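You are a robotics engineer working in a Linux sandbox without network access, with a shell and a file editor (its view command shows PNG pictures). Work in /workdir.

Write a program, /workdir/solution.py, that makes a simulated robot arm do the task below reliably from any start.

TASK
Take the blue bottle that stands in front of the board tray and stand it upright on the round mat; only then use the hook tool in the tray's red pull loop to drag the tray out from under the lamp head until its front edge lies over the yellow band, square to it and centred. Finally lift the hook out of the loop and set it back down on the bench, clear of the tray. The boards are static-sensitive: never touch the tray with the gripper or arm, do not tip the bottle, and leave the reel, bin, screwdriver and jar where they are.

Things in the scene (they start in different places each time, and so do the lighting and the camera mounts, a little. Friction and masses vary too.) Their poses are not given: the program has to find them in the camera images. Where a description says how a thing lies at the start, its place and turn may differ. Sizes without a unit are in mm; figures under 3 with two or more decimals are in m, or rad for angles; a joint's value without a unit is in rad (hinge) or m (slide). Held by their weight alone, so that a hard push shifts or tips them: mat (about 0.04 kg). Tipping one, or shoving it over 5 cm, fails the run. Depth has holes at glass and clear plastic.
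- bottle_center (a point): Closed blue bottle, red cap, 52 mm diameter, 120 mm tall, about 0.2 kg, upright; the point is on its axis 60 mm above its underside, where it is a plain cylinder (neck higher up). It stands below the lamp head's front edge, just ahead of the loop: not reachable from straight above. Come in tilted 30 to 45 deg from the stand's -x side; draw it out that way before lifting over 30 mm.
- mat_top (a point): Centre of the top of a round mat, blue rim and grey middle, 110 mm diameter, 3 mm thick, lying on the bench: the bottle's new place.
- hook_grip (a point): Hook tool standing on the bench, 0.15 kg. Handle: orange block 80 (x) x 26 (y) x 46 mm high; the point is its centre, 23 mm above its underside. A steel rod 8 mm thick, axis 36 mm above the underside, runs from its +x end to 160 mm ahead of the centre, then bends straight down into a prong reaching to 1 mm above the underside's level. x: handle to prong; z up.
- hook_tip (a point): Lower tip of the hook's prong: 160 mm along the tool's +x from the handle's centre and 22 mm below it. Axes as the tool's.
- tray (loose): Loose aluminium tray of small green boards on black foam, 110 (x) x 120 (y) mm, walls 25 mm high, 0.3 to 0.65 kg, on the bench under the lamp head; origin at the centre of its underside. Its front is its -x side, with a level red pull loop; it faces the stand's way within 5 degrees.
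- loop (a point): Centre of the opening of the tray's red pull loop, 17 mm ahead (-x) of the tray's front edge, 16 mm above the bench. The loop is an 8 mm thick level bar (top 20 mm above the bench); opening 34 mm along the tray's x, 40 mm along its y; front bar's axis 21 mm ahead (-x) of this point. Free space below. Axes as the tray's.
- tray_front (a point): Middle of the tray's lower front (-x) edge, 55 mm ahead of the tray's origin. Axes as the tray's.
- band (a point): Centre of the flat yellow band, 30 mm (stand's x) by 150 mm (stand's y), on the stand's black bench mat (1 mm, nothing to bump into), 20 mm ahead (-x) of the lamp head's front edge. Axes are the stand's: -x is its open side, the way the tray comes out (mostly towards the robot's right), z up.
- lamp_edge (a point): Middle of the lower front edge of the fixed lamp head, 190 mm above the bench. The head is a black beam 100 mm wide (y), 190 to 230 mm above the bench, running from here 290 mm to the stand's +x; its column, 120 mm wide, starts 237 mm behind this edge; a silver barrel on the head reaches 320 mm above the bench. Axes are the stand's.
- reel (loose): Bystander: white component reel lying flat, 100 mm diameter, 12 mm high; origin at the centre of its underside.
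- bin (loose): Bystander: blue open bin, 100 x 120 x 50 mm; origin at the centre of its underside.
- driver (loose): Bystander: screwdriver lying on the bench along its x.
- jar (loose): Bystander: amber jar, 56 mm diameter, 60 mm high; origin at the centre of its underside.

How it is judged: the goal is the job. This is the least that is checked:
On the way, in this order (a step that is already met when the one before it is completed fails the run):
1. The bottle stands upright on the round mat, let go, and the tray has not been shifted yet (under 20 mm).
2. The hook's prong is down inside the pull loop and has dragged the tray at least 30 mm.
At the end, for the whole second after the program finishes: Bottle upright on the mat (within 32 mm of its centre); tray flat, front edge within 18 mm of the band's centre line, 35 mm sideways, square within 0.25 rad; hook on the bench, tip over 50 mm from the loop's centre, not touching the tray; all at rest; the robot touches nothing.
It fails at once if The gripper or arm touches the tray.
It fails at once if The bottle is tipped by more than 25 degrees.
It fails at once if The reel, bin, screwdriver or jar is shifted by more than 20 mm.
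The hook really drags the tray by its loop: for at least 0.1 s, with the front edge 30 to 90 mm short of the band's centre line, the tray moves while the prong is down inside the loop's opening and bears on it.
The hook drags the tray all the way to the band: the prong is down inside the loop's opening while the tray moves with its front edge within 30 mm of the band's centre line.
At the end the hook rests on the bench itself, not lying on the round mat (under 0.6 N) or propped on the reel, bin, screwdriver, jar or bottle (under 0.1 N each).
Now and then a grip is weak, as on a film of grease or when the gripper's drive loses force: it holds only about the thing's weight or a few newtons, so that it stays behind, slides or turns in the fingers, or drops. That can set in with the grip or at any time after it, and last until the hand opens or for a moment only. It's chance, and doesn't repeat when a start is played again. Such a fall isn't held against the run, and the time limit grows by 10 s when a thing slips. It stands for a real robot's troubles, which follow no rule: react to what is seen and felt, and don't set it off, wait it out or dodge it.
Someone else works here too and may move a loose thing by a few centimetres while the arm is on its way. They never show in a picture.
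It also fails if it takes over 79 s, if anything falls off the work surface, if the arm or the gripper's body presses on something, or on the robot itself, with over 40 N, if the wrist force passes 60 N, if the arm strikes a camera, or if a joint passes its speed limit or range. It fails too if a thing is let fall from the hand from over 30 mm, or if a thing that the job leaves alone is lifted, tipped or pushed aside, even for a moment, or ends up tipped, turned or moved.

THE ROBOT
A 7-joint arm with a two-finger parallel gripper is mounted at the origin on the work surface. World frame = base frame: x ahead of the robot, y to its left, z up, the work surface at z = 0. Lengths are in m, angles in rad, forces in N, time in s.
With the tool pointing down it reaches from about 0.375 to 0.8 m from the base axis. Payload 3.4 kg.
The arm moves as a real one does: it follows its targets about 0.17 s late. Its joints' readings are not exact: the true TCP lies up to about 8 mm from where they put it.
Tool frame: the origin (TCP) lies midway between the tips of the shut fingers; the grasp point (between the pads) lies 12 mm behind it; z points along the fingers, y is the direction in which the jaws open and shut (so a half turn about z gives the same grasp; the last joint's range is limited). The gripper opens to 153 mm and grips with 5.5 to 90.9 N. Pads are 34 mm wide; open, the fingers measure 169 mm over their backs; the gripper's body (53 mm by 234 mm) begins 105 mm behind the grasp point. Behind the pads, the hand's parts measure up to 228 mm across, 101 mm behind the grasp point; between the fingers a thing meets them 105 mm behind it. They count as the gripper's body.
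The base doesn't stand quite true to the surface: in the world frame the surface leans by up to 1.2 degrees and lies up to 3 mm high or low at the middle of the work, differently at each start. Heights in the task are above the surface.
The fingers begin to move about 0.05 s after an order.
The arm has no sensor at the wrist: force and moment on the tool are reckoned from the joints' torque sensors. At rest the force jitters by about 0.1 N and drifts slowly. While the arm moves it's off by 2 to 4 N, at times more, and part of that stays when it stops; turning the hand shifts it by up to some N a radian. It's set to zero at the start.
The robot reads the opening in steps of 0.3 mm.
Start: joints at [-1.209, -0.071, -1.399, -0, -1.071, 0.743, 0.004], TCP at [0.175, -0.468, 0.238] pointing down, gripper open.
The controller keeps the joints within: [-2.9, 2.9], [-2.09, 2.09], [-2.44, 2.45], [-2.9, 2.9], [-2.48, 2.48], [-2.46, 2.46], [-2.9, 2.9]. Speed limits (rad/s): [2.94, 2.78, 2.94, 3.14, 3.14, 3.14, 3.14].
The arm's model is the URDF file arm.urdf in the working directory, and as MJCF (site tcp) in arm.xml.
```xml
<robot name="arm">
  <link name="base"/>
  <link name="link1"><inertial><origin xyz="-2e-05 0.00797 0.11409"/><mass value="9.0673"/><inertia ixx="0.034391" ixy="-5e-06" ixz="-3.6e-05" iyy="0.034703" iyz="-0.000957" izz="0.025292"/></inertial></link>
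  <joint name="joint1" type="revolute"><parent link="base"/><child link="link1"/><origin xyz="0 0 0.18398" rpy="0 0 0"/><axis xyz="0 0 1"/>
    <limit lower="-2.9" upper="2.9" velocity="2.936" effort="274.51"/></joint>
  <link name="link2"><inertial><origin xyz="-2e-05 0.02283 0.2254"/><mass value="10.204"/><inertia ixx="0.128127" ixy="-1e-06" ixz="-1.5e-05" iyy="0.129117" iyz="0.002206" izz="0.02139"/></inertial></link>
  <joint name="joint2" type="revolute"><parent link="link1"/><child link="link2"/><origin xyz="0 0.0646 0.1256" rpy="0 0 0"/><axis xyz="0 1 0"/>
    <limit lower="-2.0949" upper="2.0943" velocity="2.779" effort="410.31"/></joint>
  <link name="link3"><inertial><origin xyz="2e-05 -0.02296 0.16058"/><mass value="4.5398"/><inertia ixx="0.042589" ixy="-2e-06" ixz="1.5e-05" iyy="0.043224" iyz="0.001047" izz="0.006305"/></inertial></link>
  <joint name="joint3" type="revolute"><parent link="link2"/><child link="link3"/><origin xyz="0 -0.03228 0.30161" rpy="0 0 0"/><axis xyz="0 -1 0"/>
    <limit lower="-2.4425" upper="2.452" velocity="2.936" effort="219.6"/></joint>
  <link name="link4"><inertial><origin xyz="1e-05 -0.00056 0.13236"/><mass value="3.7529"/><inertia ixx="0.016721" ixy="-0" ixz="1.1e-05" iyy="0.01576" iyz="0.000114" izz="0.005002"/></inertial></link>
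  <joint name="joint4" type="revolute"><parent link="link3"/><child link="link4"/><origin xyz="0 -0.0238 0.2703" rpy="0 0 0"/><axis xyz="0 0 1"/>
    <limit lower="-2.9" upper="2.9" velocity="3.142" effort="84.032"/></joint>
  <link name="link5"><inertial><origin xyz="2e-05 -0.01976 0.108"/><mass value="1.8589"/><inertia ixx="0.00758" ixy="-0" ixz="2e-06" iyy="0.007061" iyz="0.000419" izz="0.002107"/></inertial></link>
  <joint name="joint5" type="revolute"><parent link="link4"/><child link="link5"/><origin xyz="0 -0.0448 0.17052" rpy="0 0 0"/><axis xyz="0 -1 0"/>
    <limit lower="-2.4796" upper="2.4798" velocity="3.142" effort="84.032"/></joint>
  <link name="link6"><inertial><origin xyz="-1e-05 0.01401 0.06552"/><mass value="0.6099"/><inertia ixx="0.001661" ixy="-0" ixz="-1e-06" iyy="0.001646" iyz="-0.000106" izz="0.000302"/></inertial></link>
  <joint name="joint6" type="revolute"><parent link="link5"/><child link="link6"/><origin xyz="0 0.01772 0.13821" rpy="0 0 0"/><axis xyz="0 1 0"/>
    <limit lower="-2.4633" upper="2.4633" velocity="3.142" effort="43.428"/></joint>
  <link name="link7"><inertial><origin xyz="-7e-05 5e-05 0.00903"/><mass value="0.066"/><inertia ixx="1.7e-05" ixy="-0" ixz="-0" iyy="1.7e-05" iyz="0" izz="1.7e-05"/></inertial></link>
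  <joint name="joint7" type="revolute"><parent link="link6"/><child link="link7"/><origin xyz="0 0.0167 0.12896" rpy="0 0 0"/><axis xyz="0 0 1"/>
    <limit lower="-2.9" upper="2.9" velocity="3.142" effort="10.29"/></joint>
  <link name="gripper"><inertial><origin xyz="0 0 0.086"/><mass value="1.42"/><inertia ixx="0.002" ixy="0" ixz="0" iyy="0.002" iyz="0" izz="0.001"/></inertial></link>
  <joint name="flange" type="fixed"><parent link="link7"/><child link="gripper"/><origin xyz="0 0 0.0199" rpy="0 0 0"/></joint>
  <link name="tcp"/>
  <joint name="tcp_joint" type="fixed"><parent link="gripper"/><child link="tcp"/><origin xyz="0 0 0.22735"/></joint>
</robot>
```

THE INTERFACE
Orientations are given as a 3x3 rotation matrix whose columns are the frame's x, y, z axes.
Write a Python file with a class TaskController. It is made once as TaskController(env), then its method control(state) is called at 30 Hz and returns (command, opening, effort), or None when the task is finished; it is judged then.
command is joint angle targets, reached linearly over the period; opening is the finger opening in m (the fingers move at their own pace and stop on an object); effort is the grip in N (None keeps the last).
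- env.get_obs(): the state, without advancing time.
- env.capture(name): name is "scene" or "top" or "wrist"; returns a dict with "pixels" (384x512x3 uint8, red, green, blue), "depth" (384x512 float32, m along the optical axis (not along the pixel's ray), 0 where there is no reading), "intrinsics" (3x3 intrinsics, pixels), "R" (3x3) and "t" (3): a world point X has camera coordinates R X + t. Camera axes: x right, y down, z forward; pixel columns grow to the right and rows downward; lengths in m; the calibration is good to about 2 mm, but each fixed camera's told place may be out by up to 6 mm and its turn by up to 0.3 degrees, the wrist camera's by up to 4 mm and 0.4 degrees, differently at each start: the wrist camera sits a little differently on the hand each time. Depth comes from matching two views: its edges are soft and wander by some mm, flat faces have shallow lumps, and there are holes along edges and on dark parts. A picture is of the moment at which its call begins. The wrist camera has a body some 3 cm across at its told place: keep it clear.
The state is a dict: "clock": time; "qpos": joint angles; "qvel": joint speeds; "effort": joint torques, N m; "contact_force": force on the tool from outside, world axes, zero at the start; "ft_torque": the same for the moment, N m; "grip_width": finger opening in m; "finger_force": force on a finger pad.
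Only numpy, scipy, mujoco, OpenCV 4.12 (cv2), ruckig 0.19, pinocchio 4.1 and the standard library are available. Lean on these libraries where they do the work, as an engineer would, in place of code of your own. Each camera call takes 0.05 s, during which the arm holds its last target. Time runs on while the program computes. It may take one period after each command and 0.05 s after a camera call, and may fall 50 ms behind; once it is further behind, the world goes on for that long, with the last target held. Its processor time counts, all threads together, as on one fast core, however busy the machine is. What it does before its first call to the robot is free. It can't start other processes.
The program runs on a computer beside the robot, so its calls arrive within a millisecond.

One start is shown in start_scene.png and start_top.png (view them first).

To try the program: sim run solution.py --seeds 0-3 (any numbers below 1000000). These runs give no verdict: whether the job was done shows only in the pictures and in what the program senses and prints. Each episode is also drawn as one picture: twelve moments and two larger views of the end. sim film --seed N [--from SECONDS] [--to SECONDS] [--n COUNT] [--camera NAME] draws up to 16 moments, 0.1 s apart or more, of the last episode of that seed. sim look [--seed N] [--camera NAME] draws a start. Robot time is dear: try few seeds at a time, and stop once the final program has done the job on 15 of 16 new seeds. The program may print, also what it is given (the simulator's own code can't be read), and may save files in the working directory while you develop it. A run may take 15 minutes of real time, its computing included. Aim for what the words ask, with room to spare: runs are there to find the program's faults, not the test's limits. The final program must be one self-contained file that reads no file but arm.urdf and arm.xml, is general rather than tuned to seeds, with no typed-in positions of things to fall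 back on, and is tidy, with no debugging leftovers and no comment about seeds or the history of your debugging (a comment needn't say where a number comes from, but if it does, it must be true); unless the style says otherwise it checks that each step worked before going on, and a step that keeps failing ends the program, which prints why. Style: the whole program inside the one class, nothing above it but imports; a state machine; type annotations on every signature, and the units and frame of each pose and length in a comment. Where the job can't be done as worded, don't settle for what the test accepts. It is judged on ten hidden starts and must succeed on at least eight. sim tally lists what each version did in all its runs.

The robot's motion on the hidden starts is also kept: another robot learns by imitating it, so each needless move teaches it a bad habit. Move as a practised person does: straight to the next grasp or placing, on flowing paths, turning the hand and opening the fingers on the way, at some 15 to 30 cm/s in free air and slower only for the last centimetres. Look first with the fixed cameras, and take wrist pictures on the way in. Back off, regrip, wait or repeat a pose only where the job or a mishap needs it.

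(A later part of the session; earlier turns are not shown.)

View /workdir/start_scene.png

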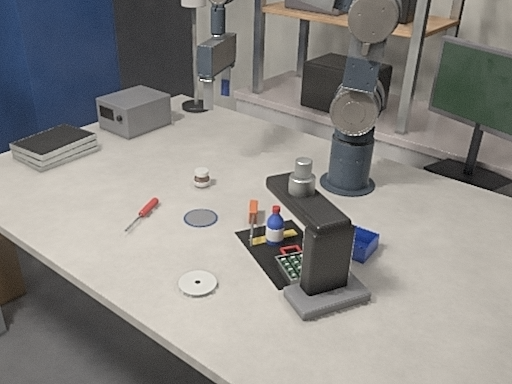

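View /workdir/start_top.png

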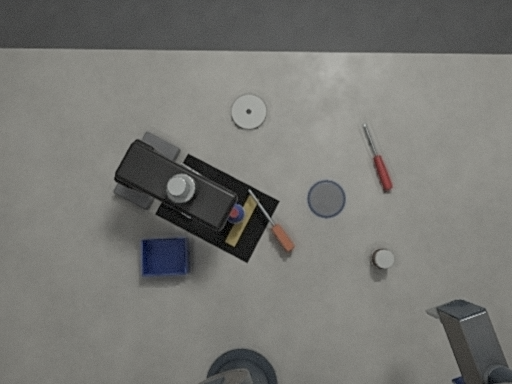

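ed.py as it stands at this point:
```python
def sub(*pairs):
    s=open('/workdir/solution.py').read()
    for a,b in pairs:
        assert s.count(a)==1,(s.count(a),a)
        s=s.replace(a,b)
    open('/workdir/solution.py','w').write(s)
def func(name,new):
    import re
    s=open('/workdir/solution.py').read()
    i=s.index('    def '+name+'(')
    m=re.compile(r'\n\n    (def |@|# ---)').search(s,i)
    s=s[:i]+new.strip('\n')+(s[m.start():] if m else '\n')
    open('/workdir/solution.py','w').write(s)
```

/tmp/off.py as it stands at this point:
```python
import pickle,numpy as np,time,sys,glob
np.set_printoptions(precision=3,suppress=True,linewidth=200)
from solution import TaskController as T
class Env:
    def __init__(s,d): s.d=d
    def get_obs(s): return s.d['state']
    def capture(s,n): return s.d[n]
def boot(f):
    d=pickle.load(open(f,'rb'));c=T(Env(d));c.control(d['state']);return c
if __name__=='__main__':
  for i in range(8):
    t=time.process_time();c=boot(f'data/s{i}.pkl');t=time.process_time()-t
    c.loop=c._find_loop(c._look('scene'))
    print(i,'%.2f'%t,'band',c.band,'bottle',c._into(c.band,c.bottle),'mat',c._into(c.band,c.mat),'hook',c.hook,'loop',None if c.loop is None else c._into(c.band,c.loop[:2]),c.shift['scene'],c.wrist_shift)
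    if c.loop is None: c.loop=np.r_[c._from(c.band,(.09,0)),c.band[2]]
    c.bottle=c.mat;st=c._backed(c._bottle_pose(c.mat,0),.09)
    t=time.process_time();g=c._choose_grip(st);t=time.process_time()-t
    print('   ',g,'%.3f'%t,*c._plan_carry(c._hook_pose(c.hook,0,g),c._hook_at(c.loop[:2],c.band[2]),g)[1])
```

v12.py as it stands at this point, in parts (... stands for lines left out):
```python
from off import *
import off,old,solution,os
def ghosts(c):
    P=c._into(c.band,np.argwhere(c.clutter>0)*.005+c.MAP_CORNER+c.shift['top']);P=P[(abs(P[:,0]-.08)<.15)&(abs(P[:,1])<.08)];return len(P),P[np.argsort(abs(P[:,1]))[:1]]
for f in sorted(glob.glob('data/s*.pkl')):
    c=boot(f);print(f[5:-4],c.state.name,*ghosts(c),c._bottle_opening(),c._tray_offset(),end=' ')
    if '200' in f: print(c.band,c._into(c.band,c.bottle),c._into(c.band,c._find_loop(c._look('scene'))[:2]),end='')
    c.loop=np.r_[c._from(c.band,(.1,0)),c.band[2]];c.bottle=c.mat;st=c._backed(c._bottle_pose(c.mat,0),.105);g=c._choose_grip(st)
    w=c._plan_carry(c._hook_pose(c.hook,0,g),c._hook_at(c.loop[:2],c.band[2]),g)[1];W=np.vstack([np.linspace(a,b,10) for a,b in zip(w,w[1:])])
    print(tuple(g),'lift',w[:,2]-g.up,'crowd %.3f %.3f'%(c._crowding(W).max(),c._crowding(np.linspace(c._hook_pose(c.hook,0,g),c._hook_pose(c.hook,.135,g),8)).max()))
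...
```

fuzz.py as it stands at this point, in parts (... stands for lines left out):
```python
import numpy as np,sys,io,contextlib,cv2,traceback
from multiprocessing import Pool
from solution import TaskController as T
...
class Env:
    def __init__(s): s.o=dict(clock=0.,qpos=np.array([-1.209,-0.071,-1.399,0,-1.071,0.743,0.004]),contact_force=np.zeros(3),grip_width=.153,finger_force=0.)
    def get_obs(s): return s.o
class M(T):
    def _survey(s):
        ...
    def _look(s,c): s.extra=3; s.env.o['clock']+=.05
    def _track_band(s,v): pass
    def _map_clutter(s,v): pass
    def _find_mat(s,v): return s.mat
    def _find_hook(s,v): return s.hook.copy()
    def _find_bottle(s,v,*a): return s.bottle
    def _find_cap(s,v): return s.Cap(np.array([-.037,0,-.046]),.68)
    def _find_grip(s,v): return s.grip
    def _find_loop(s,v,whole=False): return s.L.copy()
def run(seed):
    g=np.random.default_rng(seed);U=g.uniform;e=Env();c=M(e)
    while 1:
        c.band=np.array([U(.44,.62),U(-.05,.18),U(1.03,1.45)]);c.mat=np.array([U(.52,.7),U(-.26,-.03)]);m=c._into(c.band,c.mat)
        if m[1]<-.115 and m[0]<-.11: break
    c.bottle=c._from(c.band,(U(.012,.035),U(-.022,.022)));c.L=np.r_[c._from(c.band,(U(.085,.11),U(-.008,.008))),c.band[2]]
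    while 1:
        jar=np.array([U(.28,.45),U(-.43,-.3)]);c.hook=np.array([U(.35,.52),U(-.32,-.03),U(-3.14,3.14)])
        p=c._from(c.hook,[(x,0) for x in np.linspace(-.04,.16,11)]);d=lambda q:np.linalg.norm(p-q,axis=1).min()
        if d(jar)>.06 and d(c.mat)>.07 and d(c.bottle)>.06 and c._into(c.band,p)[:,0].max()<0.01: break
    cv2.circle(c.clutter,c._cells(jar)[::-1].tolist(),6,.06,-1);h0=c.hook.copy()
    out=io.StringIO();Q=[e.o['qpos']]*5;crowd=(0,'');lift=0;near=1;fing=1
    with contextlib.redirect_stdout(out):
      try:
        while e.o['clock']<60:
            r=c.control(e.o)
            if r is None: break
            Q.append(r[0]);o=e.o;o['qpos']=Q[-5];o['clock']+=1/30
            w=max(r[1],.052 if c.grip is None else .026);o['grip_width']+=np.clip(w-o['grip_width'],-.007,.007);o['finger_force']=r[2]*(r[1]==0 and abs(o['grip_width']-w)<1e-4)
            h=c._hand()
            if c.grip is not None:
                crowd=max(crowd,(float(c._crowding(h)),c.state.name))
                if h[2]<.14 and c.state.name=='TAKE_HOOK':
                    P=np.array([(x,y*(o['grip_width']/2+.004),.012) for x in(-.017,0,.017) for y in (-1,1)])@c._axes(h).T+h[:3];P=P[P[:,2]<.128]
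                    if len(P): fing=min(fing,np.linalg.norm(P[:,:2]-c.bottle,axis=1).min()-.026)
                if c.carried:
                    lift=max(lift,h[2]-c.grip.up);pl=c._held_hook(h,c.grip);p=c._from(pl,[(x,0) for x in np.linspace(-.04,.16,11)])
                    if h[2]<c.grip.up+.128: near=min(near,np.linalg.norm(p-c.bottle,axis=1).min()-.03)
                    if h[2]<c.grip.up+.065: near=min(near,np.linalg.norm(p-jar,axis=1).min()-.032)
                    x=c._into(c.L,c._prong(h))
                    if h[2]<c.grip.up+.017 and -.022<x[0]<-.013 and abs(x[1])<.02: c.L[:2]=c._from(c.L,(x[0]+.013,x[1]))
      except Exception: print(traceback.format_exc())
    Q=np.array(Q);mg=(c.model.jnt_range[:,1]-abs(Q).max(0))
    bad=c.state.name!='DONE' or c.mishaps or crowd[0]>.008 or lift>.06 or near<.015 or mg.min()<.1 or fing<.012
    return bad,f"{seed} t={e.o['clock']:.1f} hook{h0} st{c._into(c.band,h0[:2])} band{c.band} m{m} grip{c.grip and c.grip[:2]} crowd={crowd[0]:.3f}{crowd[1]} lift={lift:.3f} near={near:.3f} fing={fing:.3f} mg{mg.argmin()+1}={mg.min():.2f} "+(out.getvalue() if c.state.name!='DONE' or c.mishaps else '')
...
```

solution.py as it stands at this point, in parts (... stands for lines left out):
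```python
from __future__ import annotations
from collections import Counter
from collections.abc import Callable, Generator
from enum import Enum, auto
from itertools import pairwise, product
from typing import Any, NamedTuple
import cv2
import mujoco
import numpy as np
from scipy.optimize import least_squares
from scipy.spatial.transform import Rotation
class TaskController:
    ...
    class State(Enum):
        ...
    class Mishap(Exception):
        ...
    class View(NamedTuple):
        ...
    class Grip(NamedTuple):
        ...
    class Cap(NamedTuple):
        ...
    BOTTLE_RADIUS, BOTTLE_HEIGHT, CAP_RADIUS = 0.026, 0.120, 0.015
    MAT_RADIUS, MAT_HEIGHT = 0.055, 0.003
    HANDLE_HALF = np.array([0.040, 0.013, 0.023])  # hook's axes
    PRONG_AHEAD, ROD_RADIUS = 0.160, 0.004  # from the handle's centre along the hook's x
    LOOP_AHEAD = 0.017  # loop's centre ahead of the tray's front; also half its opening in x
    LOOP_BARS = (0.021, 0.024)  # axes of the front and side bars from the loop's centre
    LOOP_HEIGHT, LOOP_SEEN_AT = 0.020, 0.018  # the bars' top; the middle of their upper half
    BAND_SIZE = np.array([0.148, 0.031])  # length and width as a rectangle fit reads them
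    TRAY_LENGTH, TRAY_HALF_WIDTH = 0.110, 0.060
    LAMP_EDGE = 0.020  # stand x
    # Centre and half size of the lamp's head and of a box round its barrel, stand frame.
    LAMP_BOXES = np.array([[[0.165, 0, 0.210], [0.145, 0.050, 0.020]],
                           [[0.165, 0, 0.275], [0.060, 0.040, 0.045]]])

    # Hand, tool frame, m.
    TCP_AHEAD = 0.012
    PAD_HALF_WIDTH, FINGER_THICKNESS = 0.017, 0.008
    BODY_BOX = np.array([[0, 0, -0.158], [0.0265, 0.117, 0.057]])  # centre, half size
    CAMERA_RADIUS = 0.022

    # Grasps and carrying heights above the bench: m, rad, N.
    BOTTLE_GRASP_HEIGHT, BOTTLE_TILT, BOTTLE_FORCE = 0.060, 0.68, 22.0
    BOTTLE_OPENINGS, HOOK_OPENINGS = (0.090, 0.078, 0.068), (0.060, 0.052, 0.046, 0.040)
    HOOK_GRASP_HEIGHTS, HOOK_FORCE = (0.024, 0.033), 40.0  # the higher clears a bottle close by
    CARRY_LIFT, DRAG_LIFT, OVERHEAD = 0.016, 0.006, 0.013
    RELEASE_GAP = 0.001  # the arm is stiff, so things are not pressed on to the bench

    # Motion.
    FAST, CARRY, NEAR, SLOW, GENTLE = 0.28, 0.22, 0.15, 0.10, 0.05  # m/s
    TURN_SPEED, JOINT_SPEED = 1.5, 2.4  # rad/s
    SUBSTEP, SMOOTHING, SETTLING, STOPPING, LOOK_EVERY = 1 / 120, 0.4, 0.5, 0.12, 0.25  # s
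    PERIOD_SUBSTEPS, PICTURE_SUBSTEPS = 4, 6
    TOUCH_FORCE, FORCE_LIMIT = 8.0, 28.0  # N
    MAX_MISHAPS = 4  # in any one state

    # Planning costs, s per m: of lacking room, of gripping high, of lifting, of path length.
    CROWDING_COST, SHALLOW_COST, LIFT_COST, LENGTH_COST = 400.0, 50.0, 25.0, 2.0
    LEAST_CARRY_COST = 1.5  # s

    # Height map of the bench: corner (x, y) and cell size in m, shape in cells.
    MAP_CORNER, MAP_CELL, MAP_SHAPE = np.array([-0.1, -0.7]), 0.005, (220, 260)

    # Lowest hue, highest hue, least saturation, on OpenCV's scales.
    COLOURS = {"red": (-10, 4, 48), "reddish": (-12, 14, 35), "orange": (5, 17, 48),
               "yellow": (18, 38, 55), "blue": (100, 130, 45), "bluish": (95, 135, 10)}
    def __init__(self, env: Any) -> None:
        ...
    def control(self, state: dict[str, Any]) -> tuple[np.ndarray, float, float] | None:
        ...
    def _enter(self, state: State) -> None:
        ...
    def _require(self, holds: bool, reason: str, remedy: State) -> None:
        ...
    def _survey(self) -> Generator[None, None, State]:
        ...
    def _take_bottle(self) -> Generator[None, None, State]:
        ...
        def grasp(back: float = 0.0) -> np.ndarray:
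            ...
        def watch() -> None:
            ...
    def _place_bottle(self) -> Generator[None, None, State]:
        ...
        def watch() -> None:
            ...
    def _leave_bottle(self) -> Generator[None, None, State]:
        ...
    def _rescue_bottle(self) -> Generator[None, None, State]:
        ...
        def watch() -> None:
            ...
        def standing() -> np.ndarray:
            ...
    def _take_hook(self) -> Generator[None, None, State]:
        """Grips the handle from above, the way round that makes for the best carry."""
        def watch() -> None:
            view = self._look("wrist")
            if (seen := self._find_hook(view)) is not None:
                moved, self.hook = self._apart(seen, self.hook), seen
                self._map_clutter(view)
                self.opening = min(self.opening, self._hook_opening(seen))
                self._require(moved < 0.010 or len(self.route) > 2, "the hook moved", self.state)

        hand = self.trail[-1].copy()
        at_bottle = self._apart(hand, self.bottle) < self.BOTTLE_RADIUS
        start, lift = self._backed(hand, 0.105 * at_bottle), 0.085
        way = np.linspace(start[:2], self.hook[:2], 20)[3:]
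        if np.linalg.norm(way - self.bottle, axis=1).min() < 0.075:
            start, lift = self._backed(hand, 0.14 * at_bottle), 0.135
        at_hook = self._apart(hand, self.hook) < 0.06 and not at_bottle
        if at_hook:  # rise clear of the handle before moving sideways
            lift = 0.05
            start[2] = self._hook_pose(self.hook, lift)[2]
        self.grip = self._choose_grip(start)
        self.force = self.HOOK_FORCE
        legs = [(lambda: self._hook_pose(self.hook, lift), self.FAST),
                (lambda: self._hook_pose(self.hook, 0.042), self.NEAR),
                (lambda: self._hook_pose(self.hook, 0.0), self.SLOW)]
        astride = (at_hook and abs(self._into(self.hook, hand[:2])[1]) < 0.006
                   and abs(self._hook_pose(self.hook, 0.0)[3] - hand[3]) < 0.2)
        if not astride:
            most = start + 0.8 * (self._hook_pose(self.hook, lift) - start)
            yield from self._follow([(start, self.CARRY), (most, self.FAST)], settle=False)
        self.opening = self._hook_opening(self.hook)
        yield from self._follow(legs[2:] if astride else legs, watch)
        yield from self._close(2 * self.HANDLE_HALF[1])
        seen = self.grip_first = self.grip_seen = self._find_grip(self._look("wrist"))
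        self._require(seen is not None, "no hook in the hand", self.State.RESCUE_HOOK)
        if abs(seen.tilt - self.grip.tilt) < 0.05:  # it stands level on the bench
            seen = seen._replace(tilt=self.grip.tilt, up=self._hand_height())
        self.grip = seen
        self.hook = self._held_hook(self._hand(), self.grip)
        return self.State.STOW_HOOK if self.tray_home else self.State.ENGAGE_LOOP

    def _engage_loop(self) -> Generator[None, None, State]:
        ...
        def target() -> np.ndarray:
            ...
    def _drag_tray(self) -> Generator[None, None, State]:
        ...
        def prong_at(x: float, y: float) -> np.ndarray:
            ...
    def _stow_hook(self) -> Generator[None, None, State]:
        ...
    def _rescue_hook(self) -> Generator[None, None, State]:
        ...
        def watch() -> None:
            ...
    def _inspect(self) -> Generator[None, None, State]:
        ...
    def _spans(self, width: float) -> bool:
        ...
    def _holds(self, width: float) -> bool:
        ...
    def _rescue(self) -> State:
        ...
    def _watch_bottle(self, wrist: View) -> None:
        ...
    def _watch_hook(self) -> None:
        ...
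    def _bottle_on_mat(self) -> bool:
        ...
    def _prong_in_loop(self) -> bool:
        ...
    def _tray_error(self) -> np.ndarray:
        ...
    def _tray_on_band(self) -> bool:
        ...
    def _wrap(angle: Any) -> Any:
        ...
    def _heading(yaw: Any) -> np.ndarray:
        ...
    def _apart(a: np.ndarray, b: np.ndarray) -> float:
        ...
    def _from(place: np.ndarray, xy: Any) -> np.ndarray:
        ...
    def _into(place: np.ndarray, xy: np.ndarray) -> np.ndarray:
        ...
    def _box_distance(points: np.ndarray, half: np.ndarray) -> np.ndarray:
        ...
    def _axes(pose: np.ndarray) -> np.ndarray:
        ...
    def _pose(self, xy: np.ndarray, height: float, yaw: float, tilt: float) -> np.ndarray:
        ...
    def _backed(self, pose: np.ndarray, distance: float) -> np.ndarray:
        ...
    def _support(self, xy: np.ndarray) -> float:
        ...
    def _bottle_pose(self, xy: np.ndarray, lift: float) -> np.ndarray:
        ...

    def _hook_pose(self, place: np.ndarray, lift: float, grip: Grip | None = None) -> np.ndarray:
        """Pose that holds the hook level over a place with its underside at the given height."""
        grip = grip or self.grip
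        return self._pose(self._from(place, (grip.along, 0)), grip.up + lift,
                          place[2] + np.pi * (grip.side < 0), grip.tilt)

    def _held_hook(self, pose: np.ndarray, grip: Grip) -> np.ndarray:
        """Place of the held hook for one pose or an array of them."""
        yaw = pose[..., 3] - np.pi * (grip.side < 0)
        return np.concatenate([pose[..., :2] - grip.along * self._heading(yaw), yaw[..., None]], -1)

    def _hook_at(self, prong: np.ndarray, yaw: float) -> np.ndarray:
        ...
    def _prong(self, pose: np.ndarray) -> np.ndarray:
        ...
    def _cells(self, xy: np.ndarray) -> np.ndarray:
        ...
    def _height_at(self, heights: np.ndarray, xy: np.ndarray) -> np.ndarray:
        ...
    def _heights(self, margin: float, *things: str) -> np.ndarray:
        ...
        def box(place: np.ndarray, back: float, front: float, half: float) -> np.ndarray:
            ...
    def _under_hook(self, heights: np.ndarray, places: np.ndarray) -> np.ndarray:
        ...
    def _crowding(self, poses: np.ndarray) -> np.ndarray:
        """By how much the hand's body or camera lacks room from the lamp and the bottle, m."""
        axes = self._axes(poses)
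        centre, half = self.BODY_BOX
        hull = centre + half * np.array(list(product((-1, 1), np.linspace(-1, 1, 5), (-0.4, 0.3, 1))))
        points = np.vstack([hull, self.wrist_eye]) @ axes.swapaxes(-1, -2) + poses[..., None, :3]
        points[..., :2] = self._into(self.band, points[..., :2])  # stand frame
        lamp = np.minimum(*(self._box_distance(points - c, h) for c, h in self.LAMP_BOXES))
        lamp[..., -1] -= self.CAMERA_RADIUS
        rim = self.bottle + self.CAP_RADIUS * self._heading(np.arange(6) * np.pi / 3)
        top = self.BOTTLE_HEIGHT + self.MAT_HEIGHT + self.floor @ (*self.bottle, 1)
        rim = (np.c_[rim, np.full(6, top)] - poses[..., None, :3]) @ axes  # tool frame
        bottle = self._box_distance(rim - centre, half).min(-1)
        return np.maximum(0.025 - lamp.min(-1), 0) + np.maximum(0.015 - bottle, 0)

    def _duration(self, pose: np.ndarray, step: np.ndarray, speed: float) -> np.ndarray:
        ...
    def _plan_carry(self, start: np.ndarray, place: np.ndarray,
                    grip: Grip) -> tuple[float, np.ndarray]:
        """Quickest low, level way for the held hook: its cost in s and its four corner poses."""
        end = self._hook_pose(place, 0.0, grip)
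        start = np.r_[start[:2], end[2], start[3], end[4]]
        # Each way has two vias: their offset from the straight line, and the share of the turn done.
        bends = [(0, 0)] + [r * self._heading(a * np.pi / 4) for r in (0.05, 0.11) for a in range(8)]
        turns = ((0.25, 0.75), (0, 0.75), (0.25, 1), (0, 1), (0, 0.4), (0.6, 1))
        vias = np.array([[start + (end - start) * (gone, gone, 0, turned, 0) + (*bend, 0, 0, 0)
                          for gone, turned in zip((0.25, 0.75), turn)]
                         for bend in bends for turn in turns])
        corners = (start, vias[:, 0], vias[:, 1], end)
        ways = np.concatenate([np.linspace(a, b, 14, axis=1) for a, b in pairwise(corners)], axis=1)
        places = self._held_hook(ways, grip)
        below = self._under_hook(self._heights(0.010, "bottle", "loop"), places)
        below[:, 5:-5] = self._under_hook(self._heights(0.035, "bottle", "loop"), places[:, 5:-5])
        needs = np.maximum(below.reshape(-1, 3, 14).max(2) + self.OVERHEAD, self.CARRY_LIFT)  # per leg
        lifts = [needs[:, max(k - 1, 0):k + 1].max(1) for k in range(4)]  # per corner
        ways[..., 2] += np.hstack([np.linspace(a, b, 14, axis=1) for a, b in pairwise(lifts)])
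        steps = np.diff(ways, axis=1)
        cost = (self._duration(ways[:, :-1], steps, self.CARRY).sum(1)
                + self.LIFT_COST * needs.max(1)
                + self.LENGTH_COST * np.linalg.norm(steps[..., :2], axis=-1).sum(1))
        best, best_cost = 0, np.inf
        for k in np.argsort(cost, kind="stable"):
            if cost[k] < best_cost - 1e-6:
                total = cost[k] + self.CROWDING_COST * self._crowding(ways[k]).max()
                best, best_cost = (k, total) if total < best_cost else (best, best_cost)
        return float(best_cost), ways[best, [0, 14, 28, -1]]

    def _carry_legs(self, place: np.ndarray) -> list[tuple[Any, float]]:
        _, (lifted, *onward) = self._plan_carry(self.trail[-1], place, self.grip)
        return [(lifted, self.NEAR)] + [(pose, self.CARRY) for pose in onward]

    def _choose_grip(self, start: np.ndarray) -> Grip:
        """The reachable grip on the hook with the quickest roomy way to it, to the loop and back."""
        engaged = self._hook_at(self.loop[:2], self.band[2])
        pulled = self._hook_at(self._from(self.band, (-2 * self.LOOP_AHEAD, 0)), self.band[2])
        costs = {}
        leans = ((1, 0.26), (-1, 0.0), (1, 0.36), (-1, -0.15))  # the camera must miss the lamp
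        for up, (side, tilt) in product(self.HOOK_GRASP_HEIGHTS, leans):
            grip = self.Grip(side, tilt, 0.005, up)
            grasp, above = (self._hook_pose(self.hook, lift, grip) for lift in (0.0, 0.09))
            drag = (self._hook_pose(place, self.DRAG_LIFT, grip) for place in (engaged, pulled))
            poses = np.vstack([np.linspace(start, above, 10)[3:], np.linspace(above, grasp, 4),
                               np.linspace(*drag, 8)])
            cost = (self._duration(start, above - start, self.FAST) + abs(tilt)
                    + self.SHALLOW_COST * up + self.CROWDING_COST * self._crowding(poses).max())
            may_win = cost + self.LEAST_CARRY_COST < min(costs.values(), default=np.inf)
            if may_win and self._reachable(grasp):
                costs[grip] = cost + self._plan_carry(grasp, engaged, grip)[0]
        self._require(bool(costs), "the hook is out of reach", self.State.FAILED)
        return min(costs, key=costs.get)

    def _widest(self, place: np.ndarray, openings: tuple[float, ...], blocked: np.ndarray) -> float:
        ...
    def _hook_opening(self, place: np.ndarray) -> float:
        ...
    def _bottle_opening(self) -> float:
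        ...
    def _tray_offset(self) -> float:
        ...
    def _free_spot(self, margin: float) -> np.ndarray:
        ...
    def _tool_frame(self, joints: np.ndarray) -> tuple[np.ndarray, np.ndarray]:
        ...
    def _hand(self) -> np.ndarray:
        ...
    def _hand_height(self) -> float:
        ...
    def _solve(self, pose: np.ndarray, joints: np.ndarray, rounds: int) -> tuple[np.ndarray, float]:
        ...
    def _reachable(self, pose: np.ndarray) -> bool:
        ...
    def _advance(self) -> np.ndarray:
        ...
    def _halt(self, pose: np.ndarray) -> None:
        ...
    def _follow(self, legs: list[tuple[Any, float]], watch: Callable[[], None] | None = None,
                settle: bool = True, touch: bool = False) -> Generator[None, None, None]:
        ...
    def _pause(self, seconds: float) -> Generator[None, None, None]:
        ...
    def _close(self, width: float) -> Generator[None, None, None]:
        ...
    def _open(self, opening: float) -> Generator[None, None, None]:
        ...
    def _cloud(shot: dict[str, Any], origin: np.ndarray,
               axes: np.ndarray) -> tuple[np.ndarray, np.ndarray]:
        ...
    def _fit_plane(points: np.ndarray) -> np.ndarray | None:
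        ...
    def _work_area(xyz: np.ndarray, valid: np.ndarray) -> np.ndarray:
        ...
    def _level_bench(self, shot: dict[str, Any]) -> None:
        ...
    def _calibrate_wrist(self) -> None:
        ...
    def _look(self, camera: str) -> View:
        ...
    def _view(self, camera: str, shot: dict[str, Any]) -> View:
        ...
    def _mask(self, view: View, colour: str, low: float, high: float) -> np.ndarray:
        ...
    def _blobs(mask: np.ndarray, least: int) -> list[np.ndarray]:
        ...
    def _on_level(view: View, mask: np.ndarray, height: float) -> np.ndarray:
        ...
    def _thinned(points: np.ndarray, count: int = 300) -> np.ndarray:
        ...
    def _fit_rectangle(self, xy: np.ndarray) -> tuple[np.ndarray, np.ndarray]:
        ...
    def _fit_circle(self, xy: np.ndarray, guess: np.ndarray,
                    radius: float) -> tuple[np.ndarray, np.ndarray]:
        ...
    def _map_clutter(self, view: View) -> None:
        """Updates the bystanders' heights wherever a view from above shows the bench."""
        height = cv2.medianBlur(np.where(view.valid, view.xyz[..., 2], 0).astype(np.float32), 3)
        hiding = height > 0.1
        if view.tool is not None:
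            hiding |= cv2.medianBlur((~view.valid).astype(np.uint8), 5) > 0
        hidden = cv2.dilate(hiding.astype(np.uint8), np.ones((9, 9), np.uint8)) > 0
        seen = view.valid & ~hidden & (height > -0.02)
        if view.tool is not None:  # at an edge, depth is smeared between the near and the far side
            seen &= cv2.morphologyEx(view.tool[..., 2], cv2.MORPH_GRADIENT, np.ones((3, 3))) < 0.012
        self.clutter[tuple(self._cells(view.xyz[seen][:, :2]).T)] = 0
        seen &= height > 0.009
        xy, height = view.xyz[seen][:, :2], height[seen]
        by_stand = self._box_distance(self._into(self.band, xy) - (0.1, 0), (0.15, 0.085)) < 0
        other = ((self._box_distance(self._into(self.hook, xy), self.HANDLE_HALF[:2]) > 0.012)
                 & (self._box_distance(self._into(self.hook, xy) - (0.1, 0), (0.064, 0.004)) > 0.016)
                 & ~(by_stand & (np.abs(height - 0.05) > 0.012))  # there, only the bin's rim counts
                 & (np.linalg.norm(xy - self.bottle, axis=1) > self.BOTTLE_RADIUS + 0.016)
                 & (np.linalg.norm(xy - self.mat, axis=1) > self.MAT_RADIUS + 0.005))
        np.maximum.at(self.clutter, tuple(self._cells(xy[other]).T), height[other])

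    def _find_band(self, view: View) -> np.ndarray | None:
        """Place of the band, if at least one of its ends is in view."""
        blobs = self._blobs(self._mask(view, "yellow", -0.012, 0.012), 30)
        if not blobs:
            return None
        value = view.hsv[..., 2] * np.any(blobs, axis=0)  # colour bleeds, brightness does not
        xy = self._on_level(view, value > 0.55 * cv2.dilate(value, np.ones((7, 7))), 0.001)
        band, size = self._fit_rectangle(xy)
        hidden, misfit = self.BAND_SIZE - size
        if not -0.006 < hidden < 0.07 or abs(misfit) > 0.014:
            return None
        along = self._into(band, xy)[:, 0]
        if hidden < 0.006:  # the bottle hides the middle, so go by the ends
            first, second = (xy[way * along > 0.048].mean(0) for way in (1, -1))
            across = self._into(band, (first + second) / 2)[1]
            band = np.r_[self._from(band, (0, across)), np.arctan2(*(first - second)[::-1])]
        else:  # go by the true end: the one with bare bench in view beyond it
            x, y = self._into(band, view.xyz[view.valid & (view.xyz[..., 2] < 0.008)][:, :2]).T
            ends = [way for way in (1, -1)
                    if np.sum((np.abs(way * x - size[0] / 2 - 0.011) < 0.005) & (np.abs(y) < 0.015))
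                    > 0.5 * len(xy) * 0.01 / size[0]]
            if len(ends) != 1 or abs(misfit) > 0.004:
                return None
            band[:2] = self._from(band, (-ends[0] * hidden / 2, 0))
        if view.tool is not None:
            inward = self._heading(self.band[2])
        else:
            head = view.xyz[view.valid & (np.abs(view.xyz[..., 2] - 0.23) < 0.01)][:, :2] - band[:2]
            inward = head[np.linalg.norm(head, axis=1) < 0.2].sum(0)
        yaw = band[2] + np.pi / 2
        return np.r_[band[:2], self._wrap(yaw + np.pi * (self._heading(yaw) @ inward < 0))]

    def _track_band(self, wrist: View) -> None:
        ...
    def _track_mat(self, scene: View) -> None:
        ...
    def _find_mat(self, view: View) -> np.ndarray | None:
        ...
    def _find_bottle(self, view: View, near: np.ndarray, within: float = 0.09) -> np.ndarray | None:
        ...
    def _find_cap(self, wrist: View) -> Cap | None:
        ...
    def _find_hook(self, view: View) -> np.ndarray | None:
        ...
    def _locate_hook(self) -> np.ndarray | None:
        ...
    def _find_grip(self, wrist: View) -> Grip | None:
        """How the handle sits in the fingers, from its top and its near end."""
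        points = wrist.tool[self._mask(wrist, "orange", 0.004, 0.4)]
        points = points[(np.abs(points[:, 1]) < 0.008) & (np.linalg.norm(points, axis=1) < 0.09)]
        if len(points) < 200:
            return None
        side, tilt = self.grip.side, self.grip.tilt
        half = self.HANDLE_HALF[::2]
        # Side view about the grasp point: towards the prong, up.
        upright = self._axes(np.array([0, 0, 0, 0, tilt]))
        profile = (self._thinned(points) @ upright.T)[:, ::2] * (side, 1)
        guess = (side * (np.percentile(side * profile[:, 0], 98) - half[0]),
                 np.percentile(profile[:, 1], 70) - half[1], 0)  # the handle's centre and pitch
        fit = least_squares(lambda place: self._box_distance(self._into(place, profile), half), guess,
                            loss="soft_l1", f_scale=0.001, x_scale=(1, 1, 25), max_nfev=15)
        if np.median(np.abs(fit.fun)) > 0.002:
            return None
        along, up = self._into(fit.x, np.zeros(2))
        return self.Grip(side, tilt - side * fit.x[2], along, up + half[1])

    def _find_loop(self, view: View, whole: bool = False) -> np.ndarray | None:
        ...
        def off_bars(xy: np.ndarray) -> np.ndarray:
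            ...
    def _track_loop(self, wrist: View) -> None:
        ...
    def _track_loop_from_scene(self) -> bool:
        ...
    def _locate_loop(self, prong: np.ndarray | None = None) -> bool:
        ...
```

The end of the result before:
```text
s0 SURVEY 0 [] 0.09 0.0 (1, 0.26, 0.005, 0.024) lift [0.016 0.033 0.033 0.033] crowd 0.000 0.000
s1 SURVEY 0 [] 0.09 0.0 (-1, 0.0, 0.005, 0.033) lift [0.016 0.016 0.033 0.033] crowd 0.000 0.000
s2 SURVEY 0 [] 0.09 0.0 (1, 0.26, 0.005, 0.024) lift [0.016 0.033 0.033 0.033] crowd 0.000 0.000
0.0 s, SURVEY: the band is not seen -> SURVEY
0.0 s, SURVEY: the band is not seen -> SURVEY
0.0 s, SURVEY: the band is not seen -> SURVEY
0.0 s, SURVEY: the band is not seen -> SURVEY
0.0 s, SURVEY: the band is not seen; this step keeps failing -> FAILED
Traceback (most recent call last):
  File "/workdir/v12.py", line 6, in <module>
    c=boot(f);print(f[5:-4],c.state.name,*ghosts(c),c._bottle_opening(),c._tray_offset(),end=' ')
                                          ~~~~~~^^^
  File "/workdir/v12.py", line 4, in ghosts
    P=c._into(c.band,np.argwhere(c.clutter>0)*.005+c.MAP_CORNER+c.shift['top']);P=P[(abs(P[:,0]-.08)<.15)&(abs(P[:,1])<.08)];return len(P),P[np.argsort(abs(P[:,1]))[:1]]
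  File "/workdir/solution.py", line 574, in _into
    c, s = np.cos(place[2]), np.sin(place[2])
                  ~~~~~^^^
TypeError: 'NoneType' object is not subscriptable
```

```bash
cd /workdir; cat > e15.py <<'E'
from ed import *
sub(('''            x, y = self._into(band, view.xyz[view.valid & (view.xyz[..., 2] < 0.008)][:, :2]).T
''','''            bare = view.valid & (view.xyz[..., 2] < 0.008) & ~self._mask(view, "blue", -0.02, 0.02)
            x, y = self._into(band, view.xyz[bare][:, :2]).T
'''))
E
python3 e15.py; OMP_NUM_THREADS=1 python3 v12.py
```

```text
s0 SURVEY 0 [] 0.09 0.0 (1, 0.26, 0.005, 0.024) lift [0.016 0.033 0.033 0.033] crowd 0.000 0.000
s1 SURVEY 0 [] 0.09 0.0 (-1, 0.0, 0.005, 0.033) lift [0.016 0.016 0.033 0.033] crowd 0.000 0.000
s2 SURVEY 0 [] 0.09 0.0 (1, 0.26, 0.005, 0.024) lift [0.016 0.033 0.033 0.033] crowd 0.000 0.000
s200 SURVEY 3 [[-0.049  0.073]] 0.09 0.0 [0.507 0.188 1.126] [ 0.025 -0.006] [0.099 0.003](-1, 0.0, 0.005, 0.024) lift [0.075 0.075 0.053 0.053] crowd 0.000 0.000
s3 SURVEY 0 [] 0.09 0.0 (-1, 0.0, 0.005, 0.024) lift [0.016 0.016 0.033 0.033] crowd 0.000 0.000
s300 SURVEY 0 [] 0.09 0.0 (1, 0.26, 0.005, 0.024) lift [0.016 0.033 0.033 0.033] crowd 0.000 0.000
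s301 SURVEY 0 [] 0.09 0.0 (1, 0.36, 0.005, 0.024) lift [0.136 0.136 0.136 0.136] crowd 0.000 0.028
s302 SURVEY 0 [] 0.09 0.0 (1, 0.26, 0.005, 0.024) lift [0.016 0.033 0.033 0.033] crowd 0.000 0.000
s303 SURVEY 0 [] 0.09 0.0 (1, 0.26, 0.005, 0.024) lift [0.016 0.016 0.033 0.033] crowd 0.000 0.000
s304 SURVEY 0 [] 0.09 0.0 (1, 0.26, 0.005, 0.024) lift [0.016 0.033 0.033 0.033] crowd 0.000 0.000
s305 SURVEY 0 [] 0.09 0.0 (-1, 0.0, 0.005, 0.024) lift [0.016 0.016 0.033 0.033] crowd 0.000 0.000
s306 SURVEY 0 [] 0.09 0.0 (1, 0.26, 0.005, 0.024) lift [0.016 0.016 0.033 0.033] crowd 0.000 0.000
s307 SURVEY 0 [] 0.09 0.0 (1, 0.26, 0.005, 0.033) lift [0.016 0.033 0.033 0.033] crowd 0.000 0.000
s308 SURVEY 0 [] 0.09 0.0 (1, 0.36, 0.005, 0.024) lift [0.016 0.033 0.033 0.033] crowd 0.003 0.018
s309 SURVEY 0 [] 0.09 0.0 (1, 0.26, 0.005, 0.024) lift [0.016 0.033 0.033 0.033] crowd 0.000 0.000
s310 SURVEY 0 [] 0.09 0.0 (-1, 0.0, 0.005, 0.024) lift [0.016 0.016 0.033 0.033] crowd 0.000 0.000
s311 SURVEY 0 [] 0.09 0.0 (1, 0.26, 0.005, 0.024) lift [0.016 0.033 0.033 0.033] crowd 0.000 0.000
s312 SURVEY 0 [] 0.09 0.0 (1, 0.26, 0.005, 0.024) lift [0.016 0.016 0.033 0.033] crowd 0.000 0.000
s313 SURVEY 0 [] 0.09 0.0 (1, 0.26, 0.005, 0.024) lift [0.136 0.136 0.033 0.033] crowd 0.000 0.000
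s314 SURVEY 0 [] 0.09 0.0 (-1, 0.0, 0.005, 0.024) lift [0.016 0.016 0.033 0.033] crowd 0.000 0.000
s315 SURVEY 0 [] 0.09 0.0 (-1, 0.0, 0.005, 0.024) lift [0.016 0.016 0.033 0.033] crowd 0.000 0.000
s316 SURVEY 0 [] 0.09 0.0 (-1, 0.0, 0.005, 0.033) lift [0.016 0.016 0.033 0.033] crowd 0.000 0.000
s317 SURVEY 0 [] 0.09 0.0 (-1, 0.0, 0.005, 0.033) lift [0.016 0.033 0.033 0.033] crowd 0.000 0.000
s318 SURVEY 0 [] 0.09 0.0 (-1, 0.0, 0.005, 0.024) lift [0.016 0.016 0.033 0.033] crowd 0.006 0.006
s319 SURVEY 0 [] 0.09 0.0 (1, 0.26, 0.005, 0.024) lift [0.016 0.016 0.033 0.033] crowd 0.000 0.000
s320 SURVEY 0 [] 0.09 0.0 (1, 0.26, 0.005, 0.024) lift [0.016 0.016 0.033 0.033] crowd 0.000 0.000
s321 SURVEY 0 [] 0.09 0.0 (1, 0.26, 0.005, 0.024) lift [0.016 0.016 0.033 0.033] crowd 0.000 0.000
s322 SURVEY 0 [] 0.09 0.0 (-1, 0.0, 0.005, 0.024) lift [0.016 0.016 0.033 0.033] crowd 0.000 0.000
s323 SURVEY 0 [] 0.09 0.0 (1, 0.26, 0.005, 0.024) lift [0.016 0.016 0.033 0.033] crowd 0.000 0.000
s4 SURVEY 0 [] 0.09 0.0 (1, 0.26, 0.005, 0.024) lift [0.016 0.033 0.033 0.033] crowd 0.000 0.000
s5 SURVEY 0 [] 0.09 0.0 (-1, 0.0, 0.005, 0.024) lift [0.024 0.024 0.033 0.033] crowd 0.000 0.000
s6 SURVEY 0 [] 0.09 0.0 (-1, 0.0, 0.005, 0.033) lift [0.016 0.016 0.033 0.033] crowd 0.000 0.000
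s7 SURVEY 0 [] 0.09 0.0 (-1, 0.0, 0.005, 0.024) lift [0.016 0.016 0.033 0.033] crowd 0.000 0.000
0 [0, 0, 0, 0] 0.0 [-12   1  13] [-12   0  16] [-11  -1  17] [-14  -3  24]
1 [0, 0, 0, 0, 0, 0] 0.0 [-4 -8 13] [-3 -9 16] [ -3 -10  16] [ -3 -12  20] [ -3 -12  17] [ -3 -12  19] [ -3 -12  15] [ -4 -12  19]
2 [0, 0, 0, 0] 0.0 [-12   0  16] [-12   0  14] [-12   0  13] [-12   0  16] [-12   0  -1] [-12   0   6] [-11   1  35] [-13  -2   8]
3 [0, 0, 0, 0, 0] 0.0 [-10   4   8] [-11   1 -21] [-11  -1 -36] [-8  1  8]
4 [0, 0] 0.0 [ -4  -1 103] [-3  2 45] [-2  1 34] [-1  1 25]
5 [0, 0, 0, 0, 0, 0] 0.0 [-4  1  9] [-4  0 10] [-4  0 12] [-6 -1 16]
6 [0, 0, 0, 0, 0, 0, 0, 0, 0, 0, 0] 0.0 [-5  1  7] [-5  0 10] [ -2   0 -15] [-5 -1 17]
7 [0, 0, 0, 0, 0, 0, 0, 0, 0, 0, 0, 0, 0] 0.0 [-7  3  4] [-7  2  5] [-6  1  7] [-4  0  6] [-8  0  8]
8 [0, 0, 0, 0] 0.0 [-7  3 14] [-7  2 13] [-7  1 14] [-5  1 13] [-8  1  8]
9 [0, 0, 0, 0, 0] 0.0 [-15  -2  17] [-15  -3  18] [-14  -4  20] [-11  -5  11] [-15  -5  11]
10 [0, 0, 0] 0.0 [-9  3 13] [-9  3 14] [-8  3 16] [-9  0 10]
11 [0] 0.0 [ 1  4 13] [ 2  4 14] [ 3  3 10] [1 0 0]
12 [3, 3, 3, 3, 3, 3, 3, 3, 3] 0.0 [-9 -3  6] [-9 -5  8] [-7 -6  8] [-12  -4  19]
13 [0, 0, 0, 0, 0, 0, 0, 0] 0.0 [-10  -4   3] [-9 -5  1] [-8 -6  6] [-12  -3   8]
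14 [0, 0, 0, 0, 0, 0, 0] 0.0 [-5 -4  6] [-5 -5  7] [-4 -6  9] [-4 -5 11] [-6 -7  8]
15 [0] 0.0 [-8  2 14] [-6  0 19] [-4 -2 22] [-4 -4 13] [-8 -5  9]
16 [2, 2] 0.0 [-5  3  4] [-4  2  6] [-4  1  7] [-5  2 13]
109 [0, 0, 0] 0.0 [-4  7 -5] [-4  7 -1] [-3  7 -1] [-4  8  7]
```

```bash
cd /workdir; cat > e16.py <<'E'
from ed import *
sub(('''        xy, height = view.xyz[seen][:, :2], height[seen]
''','''        xy, bin_wall = view.xyz[seen][:, :2], self._mask(view, "blue", 0.014, 0.06)[seen]
        height = np.where(bin_wall, self.BIN_HEIGHT, height[seen])  # thin walls read too low
'''),
('''~(by_stand & (np.abs(height - 0.05) > 0.012))  # there, only the bin's rim counts''','(bin_wall | ~by_stand)'),
('    TRAY_LENGTH, TRAY_HALF_WIDTH = 0.110, 0.060','    TRAY_LENGTH, TRAY_HALF_WIDTH, BIN_HEIGHT = 0.110, 0.060, 0.050'),
('np.percentile(profile[:, 1], 70)','np.percentile(profile[:, 1], 85)'),
('''        legs = [(lambda: self._hook_pose(self.hook, lift), self.FAST),
                (lambda: self._hook_pose(self.hook, 0.042), self.NEAR),
                (lambda: self._hook_pose(self.hook, 0.0), self.SLOW)]
''','''        legs = [(lambda: self._over_hook(lift, self.grip), self.FAST),
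                (lambda: self._over_hook(0.042, self.grip), self.NEAR),
                (lambda: self._over_hook(0.0, self.grip), self.SLOW)]
'''),
('(self._hook_pose(self.hook, lift) - start)','(self._over_hook(lift, self.grip) - start)'),
('''            start[2] = self._hook_pose(self.hook, lift)[2]
        self.grip = self._choose_grip(start)
''','''            start = self._backed(hand, max(self.grip.up + lift - self._hand_height(), 0))
        self.grip = self._choose_grip(start, lift)
'''),
('''    def _held_hook(self''','''    def _over_hook(self, height: float, grip: Grip) -> np.ndarray:
        """Pose on the way in along the fingers, at a height above the grasp on the standing hook."""
        return self._backed(self._hook_pose(self.hook, 0.0, grip), height / np.cos(grip.tilt))

    def _held_hook(self'''),
('''                total = cost[k] + self.CROWDING_COST * self._crowding(ways[k]).max()
''','''                poses = np.vstack([np.linspace(start, ways[k, 0], 5), ways[k],
                                   np.linspace(ways[k, -1], end, 5)])
                crowding = self._crowding(poses)
                total = cost[k] + self.CROWDING_COST * (crowding.max() + crowding.mean())
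'''),
('def _choose_grip(self, start: np.ndarray)','def _choose_grip(self, start: np.ndarray, lift: float)'),
('''        leans = ((1, 0.26), (-1, 0.0), (1, 0.36), (-1, -0.15))  # the camera must miss the lamp
        for up, (side, tilt) in product(self.HOOK_GRASP_HEIGHTS, leans):
            grip = self.Grip(side, tilt, 0.005, up)
            grasp, above = (self._hook_pose(self.hook, lift, grip) for lift in (0.0, 0.09))
''','''        for along, up, (side, tilt) in product(self.HOOK_GRASP_ALONG, self.HOOK_GRASP_HEIGHTS,
                                               self.HOOK_LEANS):
            grip = self.Grip(side, tilt, along, up + 0.005 * abs(tilt))  # a leaning pad dips lower
            grasp, above = self._over_hook(0.0, grip), self._over_hook(lift, grip)
'''),
('''                    + self.SHALLOW_COST * up + self.CROWDING''','''                    + self.OFF_CENTRE_COST * (up + abs(along))
                    + self.CROWDING'''),
('CROWDING_COST, SHALLOW_COST,','CROWDING_COST, OFF_CENTRE_COST,'),('of gripping high,','of gripping off centre,'),
('if may_win and self._reachable(grasp):','if may_win and self._reachable(above) and self._reachable(grasp):'),
('''    CARRY_LIFT, DRAG''','''    HOOK_GRASP_ALONG = (0.005, -0.015)
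    # Side and tilt. Leaning back from the prong keeps the camera and the hand's body off the lamp.
    HOOK_LEANS = ((1, 0.26), (-1, 0.0), (1, 0.36), (-1, -0.15), (1, 0.52), (-1, -0.35), (-1, -0.55))
    CARRY_LIFT, DRAG'''),
('np.linspace(start, above, 10)[3:]','np.linspace(start, above, 14)[3:]'),
('np.linspace(-1, 1, 5), (-0.4, 0.3, 1))))','np.linspace(-1, 1, 5), np.linspace(-1, 1, 5))))'),
('''        hull = centre + half * np.array(list(product((-1, 1), np.linspace(-1, 1, 5), np.linspace(-1, 1, 5))))
''','''        shares = np.linspace(-1, 1, 5)
        hull = centre + half * np.array(list(product((-1, 1), shares, shares)))
'''),
)
E
python3 e16.py; sed -i 's/_choose_grip(st)/_choose_grip(st,.085)/; s/c._hook_pose(c.hook,.135,g)/c._over_hook(.135,g)/' v12.py off.py; sed -i 's/d(c.bottle)>.06/d(c.bottle)>.05/; s/U(-.05,.18)/U(-.06,.18 if seed%2 else .04)/' fuzz.py; export OMP_NUM_THREADS=1 OPENBLAS_NUM_THREADS=1; python3 v12.py | cut -c1-170 | grep -v "SURVEY 0 \[\] 0.09 0.0 .*033\] crowd 0.000 0.000"| cut -c1-170; python3 fuzz.py
```

```text
s200 SURVEY 70 [[-0.025  0.034]] 0.078 -0.02 [0.507 0.188 1.126] [ 0.025 -0.006] [0.099 0.003](-1, 0.0, 0.005, 0.024) lift [0.075 0.075 0.063 0.063] crowd 0.000 0.000
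s308 SURVEY 0 [] 0.09 0.0 (1, 0.36, 0.005, 0.0258) lift [0.016 0.033 0.033 0.033] crowd 0.001 0.000
s318 SURVEY 0 [] 0.09 0.0 (-1, 0.0, 0.005, 0.024) lift [0.016 0.016 0.033 0.033] crowd 0.006 0.006
0 [0, 0, 0, 0] 0.0 [-12   1  13] [-12   0  16] [-11  -1  17] [-14  -3  24]
1 [0, 0, 0, 0, 0, 0] 0.0 [-4 -8 13] [-3 -9 16] [ -3 -10  16] [ -3 -12  20] [ -3 -12  17] [ -3 -12  19] [ -3 -12  15] [ -4 -12  19]
2 [0, 0, 0, 0] 0.0 [-12   0  16] [-12   0  14] [-12   0  13] [-12   0  16] [-12   0  -1] [-12   0   6] [-11   1  35] [-13  -2   8]
3 [0, 0, 0, 0, 0] 0.0 [-10   4   8] [-11   1 -21] [-11  -1 -36] [-8  1  8]
4 [0, 0] 0.0 [ -4  -1 103] [-3  2 45] [-2  1 34] [-1  1 25]
5 [0, 0, 0, 0, 0, 0] 0.0 [-4  1  9] [-4  0 10] [-4  0 12] [-6 -1 16]
6 [0, 0, 0, 0, 0, 0, 0, 0, 0, 0, 0] 0.0 [-5  1  7] [-5  0 10] [ -2   0 -15] [-5 -1 17]
7 [0, 0, 0, 0, 0, 0, 0, 0, 0, 0, 0, 0, 0] 0.0 [-7  3  4] [-7  2  5] [-6  1  7] [-4  0  6] [-8  0  8]
8 [0, 0, 0, 0] 0.0 [-7  3 14] [-7  2 13] [-7  1 14] [-5  1 13] [-8  1  8]
9 [0, 0, 0, 0, 0] 0.0 [-15  -2  17] [-15  -3  18] [-14  -4  20] [-11  -5  11] [-15  -5  11]
10 [0, 0, 0] 0.0 [-9  3 13] [-9  3 14] [-8  3 16] [-9  0 10]
11 [0] 0.0 [ 1  4 13] [ 2  4 14] [ 3  3 10] [1 0 0]
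12 [17, 17, 17, 17, 17, 17, 17, 17, 17] -0.004 [-9 -3  6] [-9 -5  8] [-7 -6  8] [-12  -4  19]
13 [0, 0, 0, 0, 0, 0, 0, 0] 0.0 [-10  -4   3] [-9 -5  1] [-8 -6  6] [-12  -3   8]
14 [0, 0, 0, 0, 0, 0, 0] 0.0 [-5 -4  6] [-5 -5  7] [-4 -6  9] [-4 -5 11] [-6 -7  8]
15 [0] 0.0 [-8  2 14] [-6  0 19] [-4 -2 22] [-4 -4 13] [-8 -5  9]
16 [9, 9] 0.0 [-5  3  4] [-4  2  6] [-4  1  7] [-5  2 13]
109 [0, 0, 0] 0.0 [-4  7 -5] [-4  7 -1] [-3  7 -1] [-4  8  7]
14 t=15.9 hook[ 0.478 -0.272  2.034] st[-0.219 -0.072] band[ 0.446 -0.045  1.396] m[-0.188 -0.138] grip(1, 0.26) crowd=0.005DRAG_TRAY lift=0.033 near=0.041 fing=0.011 mg7=0.23 
25 t=18.4 hook[ 0.453 -0.299 -1.258] st[-0.222 -0.089] band[ 0.469 -0.06   1.121] m[-0.129 -0.192] grip(1, 0.52) crowd=0.000TAKE_HOOK lift=0.033 near=0.045 fing=0.023 mg3=0.06 
33 t=20.1 hook[ 0.487 -0.314  0.164] st[-0.42  -0.117] band[0.505 0.122 1.258] m[-0.234 -0.13 ] grip(-1, 0.0) crowd=0.000TAKE_HOOK lift=0.136 near=0.100 fing=0.023 mg3=0.40 
74 t=17.4 hook[ 0.493 -0.104 -3.011] st[-0.05  -0.058] band[ 0.444 -0.045  1.409] m[-0.151 -0.121] grip(-1, -0.35) crowd=0.016TAKE_HOOK lift=0.073 near=0.023 fing=0.023 mg3=0.56 
85 t=17.3 hook[ 0.494 -0.072 -2.843] st[-0.067 -0.057] band[0.477 0.014 1.049] m[-0.136 -0.179] grip(-1, 0.0) crowd=0.035ENGAGE_LOOP lift=0.033 near=0.083 fing=0.023 mg3=0.39 
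88 t=16.7 hook[ 0.505 -0.16   2.93 ] st[-0.091 -0.086] band[ 0.462 -0.043  1.162] m[-0.149 -0.168] grip(-1, -0.15) crowd=0.008ENGAGE_LOOP lift=0.033 near=0.048 fing=0.019 mg3=0.47 
92 t=16.6 hook[ 0.501 -0.032  2.456] st[-0.027  0.093] band[ 0.594 -0.056  1.031] m[-0.146 -0.134] grip(-1, 0.0) crowd=0.020TAKE_HOOK lift=0.033 near=0.104 fing=0.023 mg3=0.49 
116 t=17.0 hook[ 0.38  -0.044  2.764] st[-0.083  0.08 ] band[0.471 0.028 1.432] m[-0.139 -0.242] grip(-1, -0.55) crowd=0.016TAKE_HOOK lift=0.033 near=0.099 fing=0.023 mg3=0.50 
117 t=17.8 hook[ 0.463 -0.226 -0.161] st[-0.322 -0.093] band[0.494 0.107 1.194] m[-0.201 -0.142] grip(1, 0.26) crowd=0.002DRAG_TRAY lift=0.136 near=0.066 fing=0.023 mg3=0.36 
140 t=17.2 hook[ 0.443 -0.293 -0.534] st[-0.224 -0.095] band[ 0.462 -0.051  1.091] m[-0.144 -0.174] grip(1, 0.26) crowd=0.000TAKE_HOOK lift=0.136 near=0.038 fing=0.023 mg3=0.46 
151 t=16.6 hook[ 0.467 -0.058 -3.01 ] st[-0.097  0.039] band[0.529 0.026 1.328] m[-0.145 -0.155] grip(-1, 0.0) crowd=0.013ENGAGE_LOOP lift=0.033 near=0.115 fing=0.023 mg3=0.53 
163 t=17.9 hook[ 0.505 -0.194 -1.046] st[-0.158  0.034] band[ 0.585 -0.053  1.269] m[-0.119 -0.119] grip(-1, 0.0) crowd=0.000TAKE_HOOK lift=0.073 near=0.046 fing=0.023 mg7=0.44 
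176 t=17.4 hook[ 0.475 -0.309 -1.767] st[-0.293 -0.073] band[ 0.467 -0.007  1.352] m[-0.15  -0.258] grip(-1, 0.0) crowd=0.000TAKE_HOOK lift=0.073 near=0.028 fing=0.023 mg3=0.46 
192 t=17.4 hook[ 0.478 -0.073 -0.912] st[-0.074  0.099] band[ 0.594 -0.034  1.254] m[-0.159 -0.128] grip(1, 0.36) crowd=0.011DRAG_TRAY lift=0.033 near=0.057 fing=0.023 mg3=0.25 
230 t=17.0 hook[ 0.363 -0.104 -0.63 ] st[-0.107  0.063] band[ 0.441 -0.008  1.414] m[-0.117 -0.279] grip(1, 0.26) crowd=0.012TAKE_HOOK lift=0.033 near=0.055 fing=0.023 mg3=0.22 
242 t=17.8 hook[ 0.439 -0.031 -0.222] st[-0.063  0.01 ] band[0.464 0.029 1.326] m[-0.204 -0.267] grip(1, 0.36) crowd=0.016ENGAGE_LOOP lift=0.033 near=0.050 fing=0.023 mg3=0.21 
246 t=17.8 hook[ 0.353 -0.057 -1.177] st[-0.099  0.105] band[ 0.494 -0.024  1.045] m[-0.132 -0.115] grip(-1, 0.0) crowd=0.015ENGAGE_LOOP lift=0.033 near=0.031 fing=0.023 mg3=0.32 
252 t=16.1 hook[ 0.398 -0.179  0.648] st[-0.135 -0.002] band[ 0.456 -0.057  1.113] m[-0.112 -0.204] grip(1, 0.26) crowd=0.000TAKE_HOOK lift=0.073 near=0.026 fing=0.023 mg3=0.40 
256 t=16.7 hook[ 0.42  -0.234  2.113] st[-0.194  0.004] band[ 0.477 -0.049  1.289] m[-0.149 -0.134] grip(-1, 0.0) crowd=0.000TAKE_HOOK lift=0.073 near=0.025 fing=0.023 mg3=0.57 
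262 t=17.0 hook[ 0.439 -0.101 -0.076] st[-0.074 -0.013] band[ 0.448 -0.027  1.28 ] m[-0.169 -0.209] grip(1, 0.36) crowd=0.018ENGAGE_LOOP lift=0.033 near=0.028 fing=0.023 mg3=0.23 
264 t=17.2 hook[ 0.356 -0.095  2.816] st[-0.067  0.078] band[ 0.449 -0.052  1.295] m[-0.154 -0.192] grip(-1, 0.0) crowd=0.024TAKE_HOOK lift=0.033 near=0.028 fing=0.023 mg3=0.33 
269 t=18.3 hook[ 0.488 -0.057 -2.953] st[-0.098 -0.038] band[0.496 0.047 1.131] m[-0.175 -0.285] grip(-1, 0.0) crowd=0.014ENGAGE_LOOP lift=0.033 near=0.109 fing=0.023 mg3=0.41 
293 t=17.9 hook[ 0.515 -0.249 -0.428] st[-0.299 -0.141] band[0.522 0.082 1.111] m[-0.133 -0.152] grip(1, 0.26) crowd=0.000TAKE_HOOK lift=0.136 near=0.121 fing=0.023 mg3=0.40 
23
```

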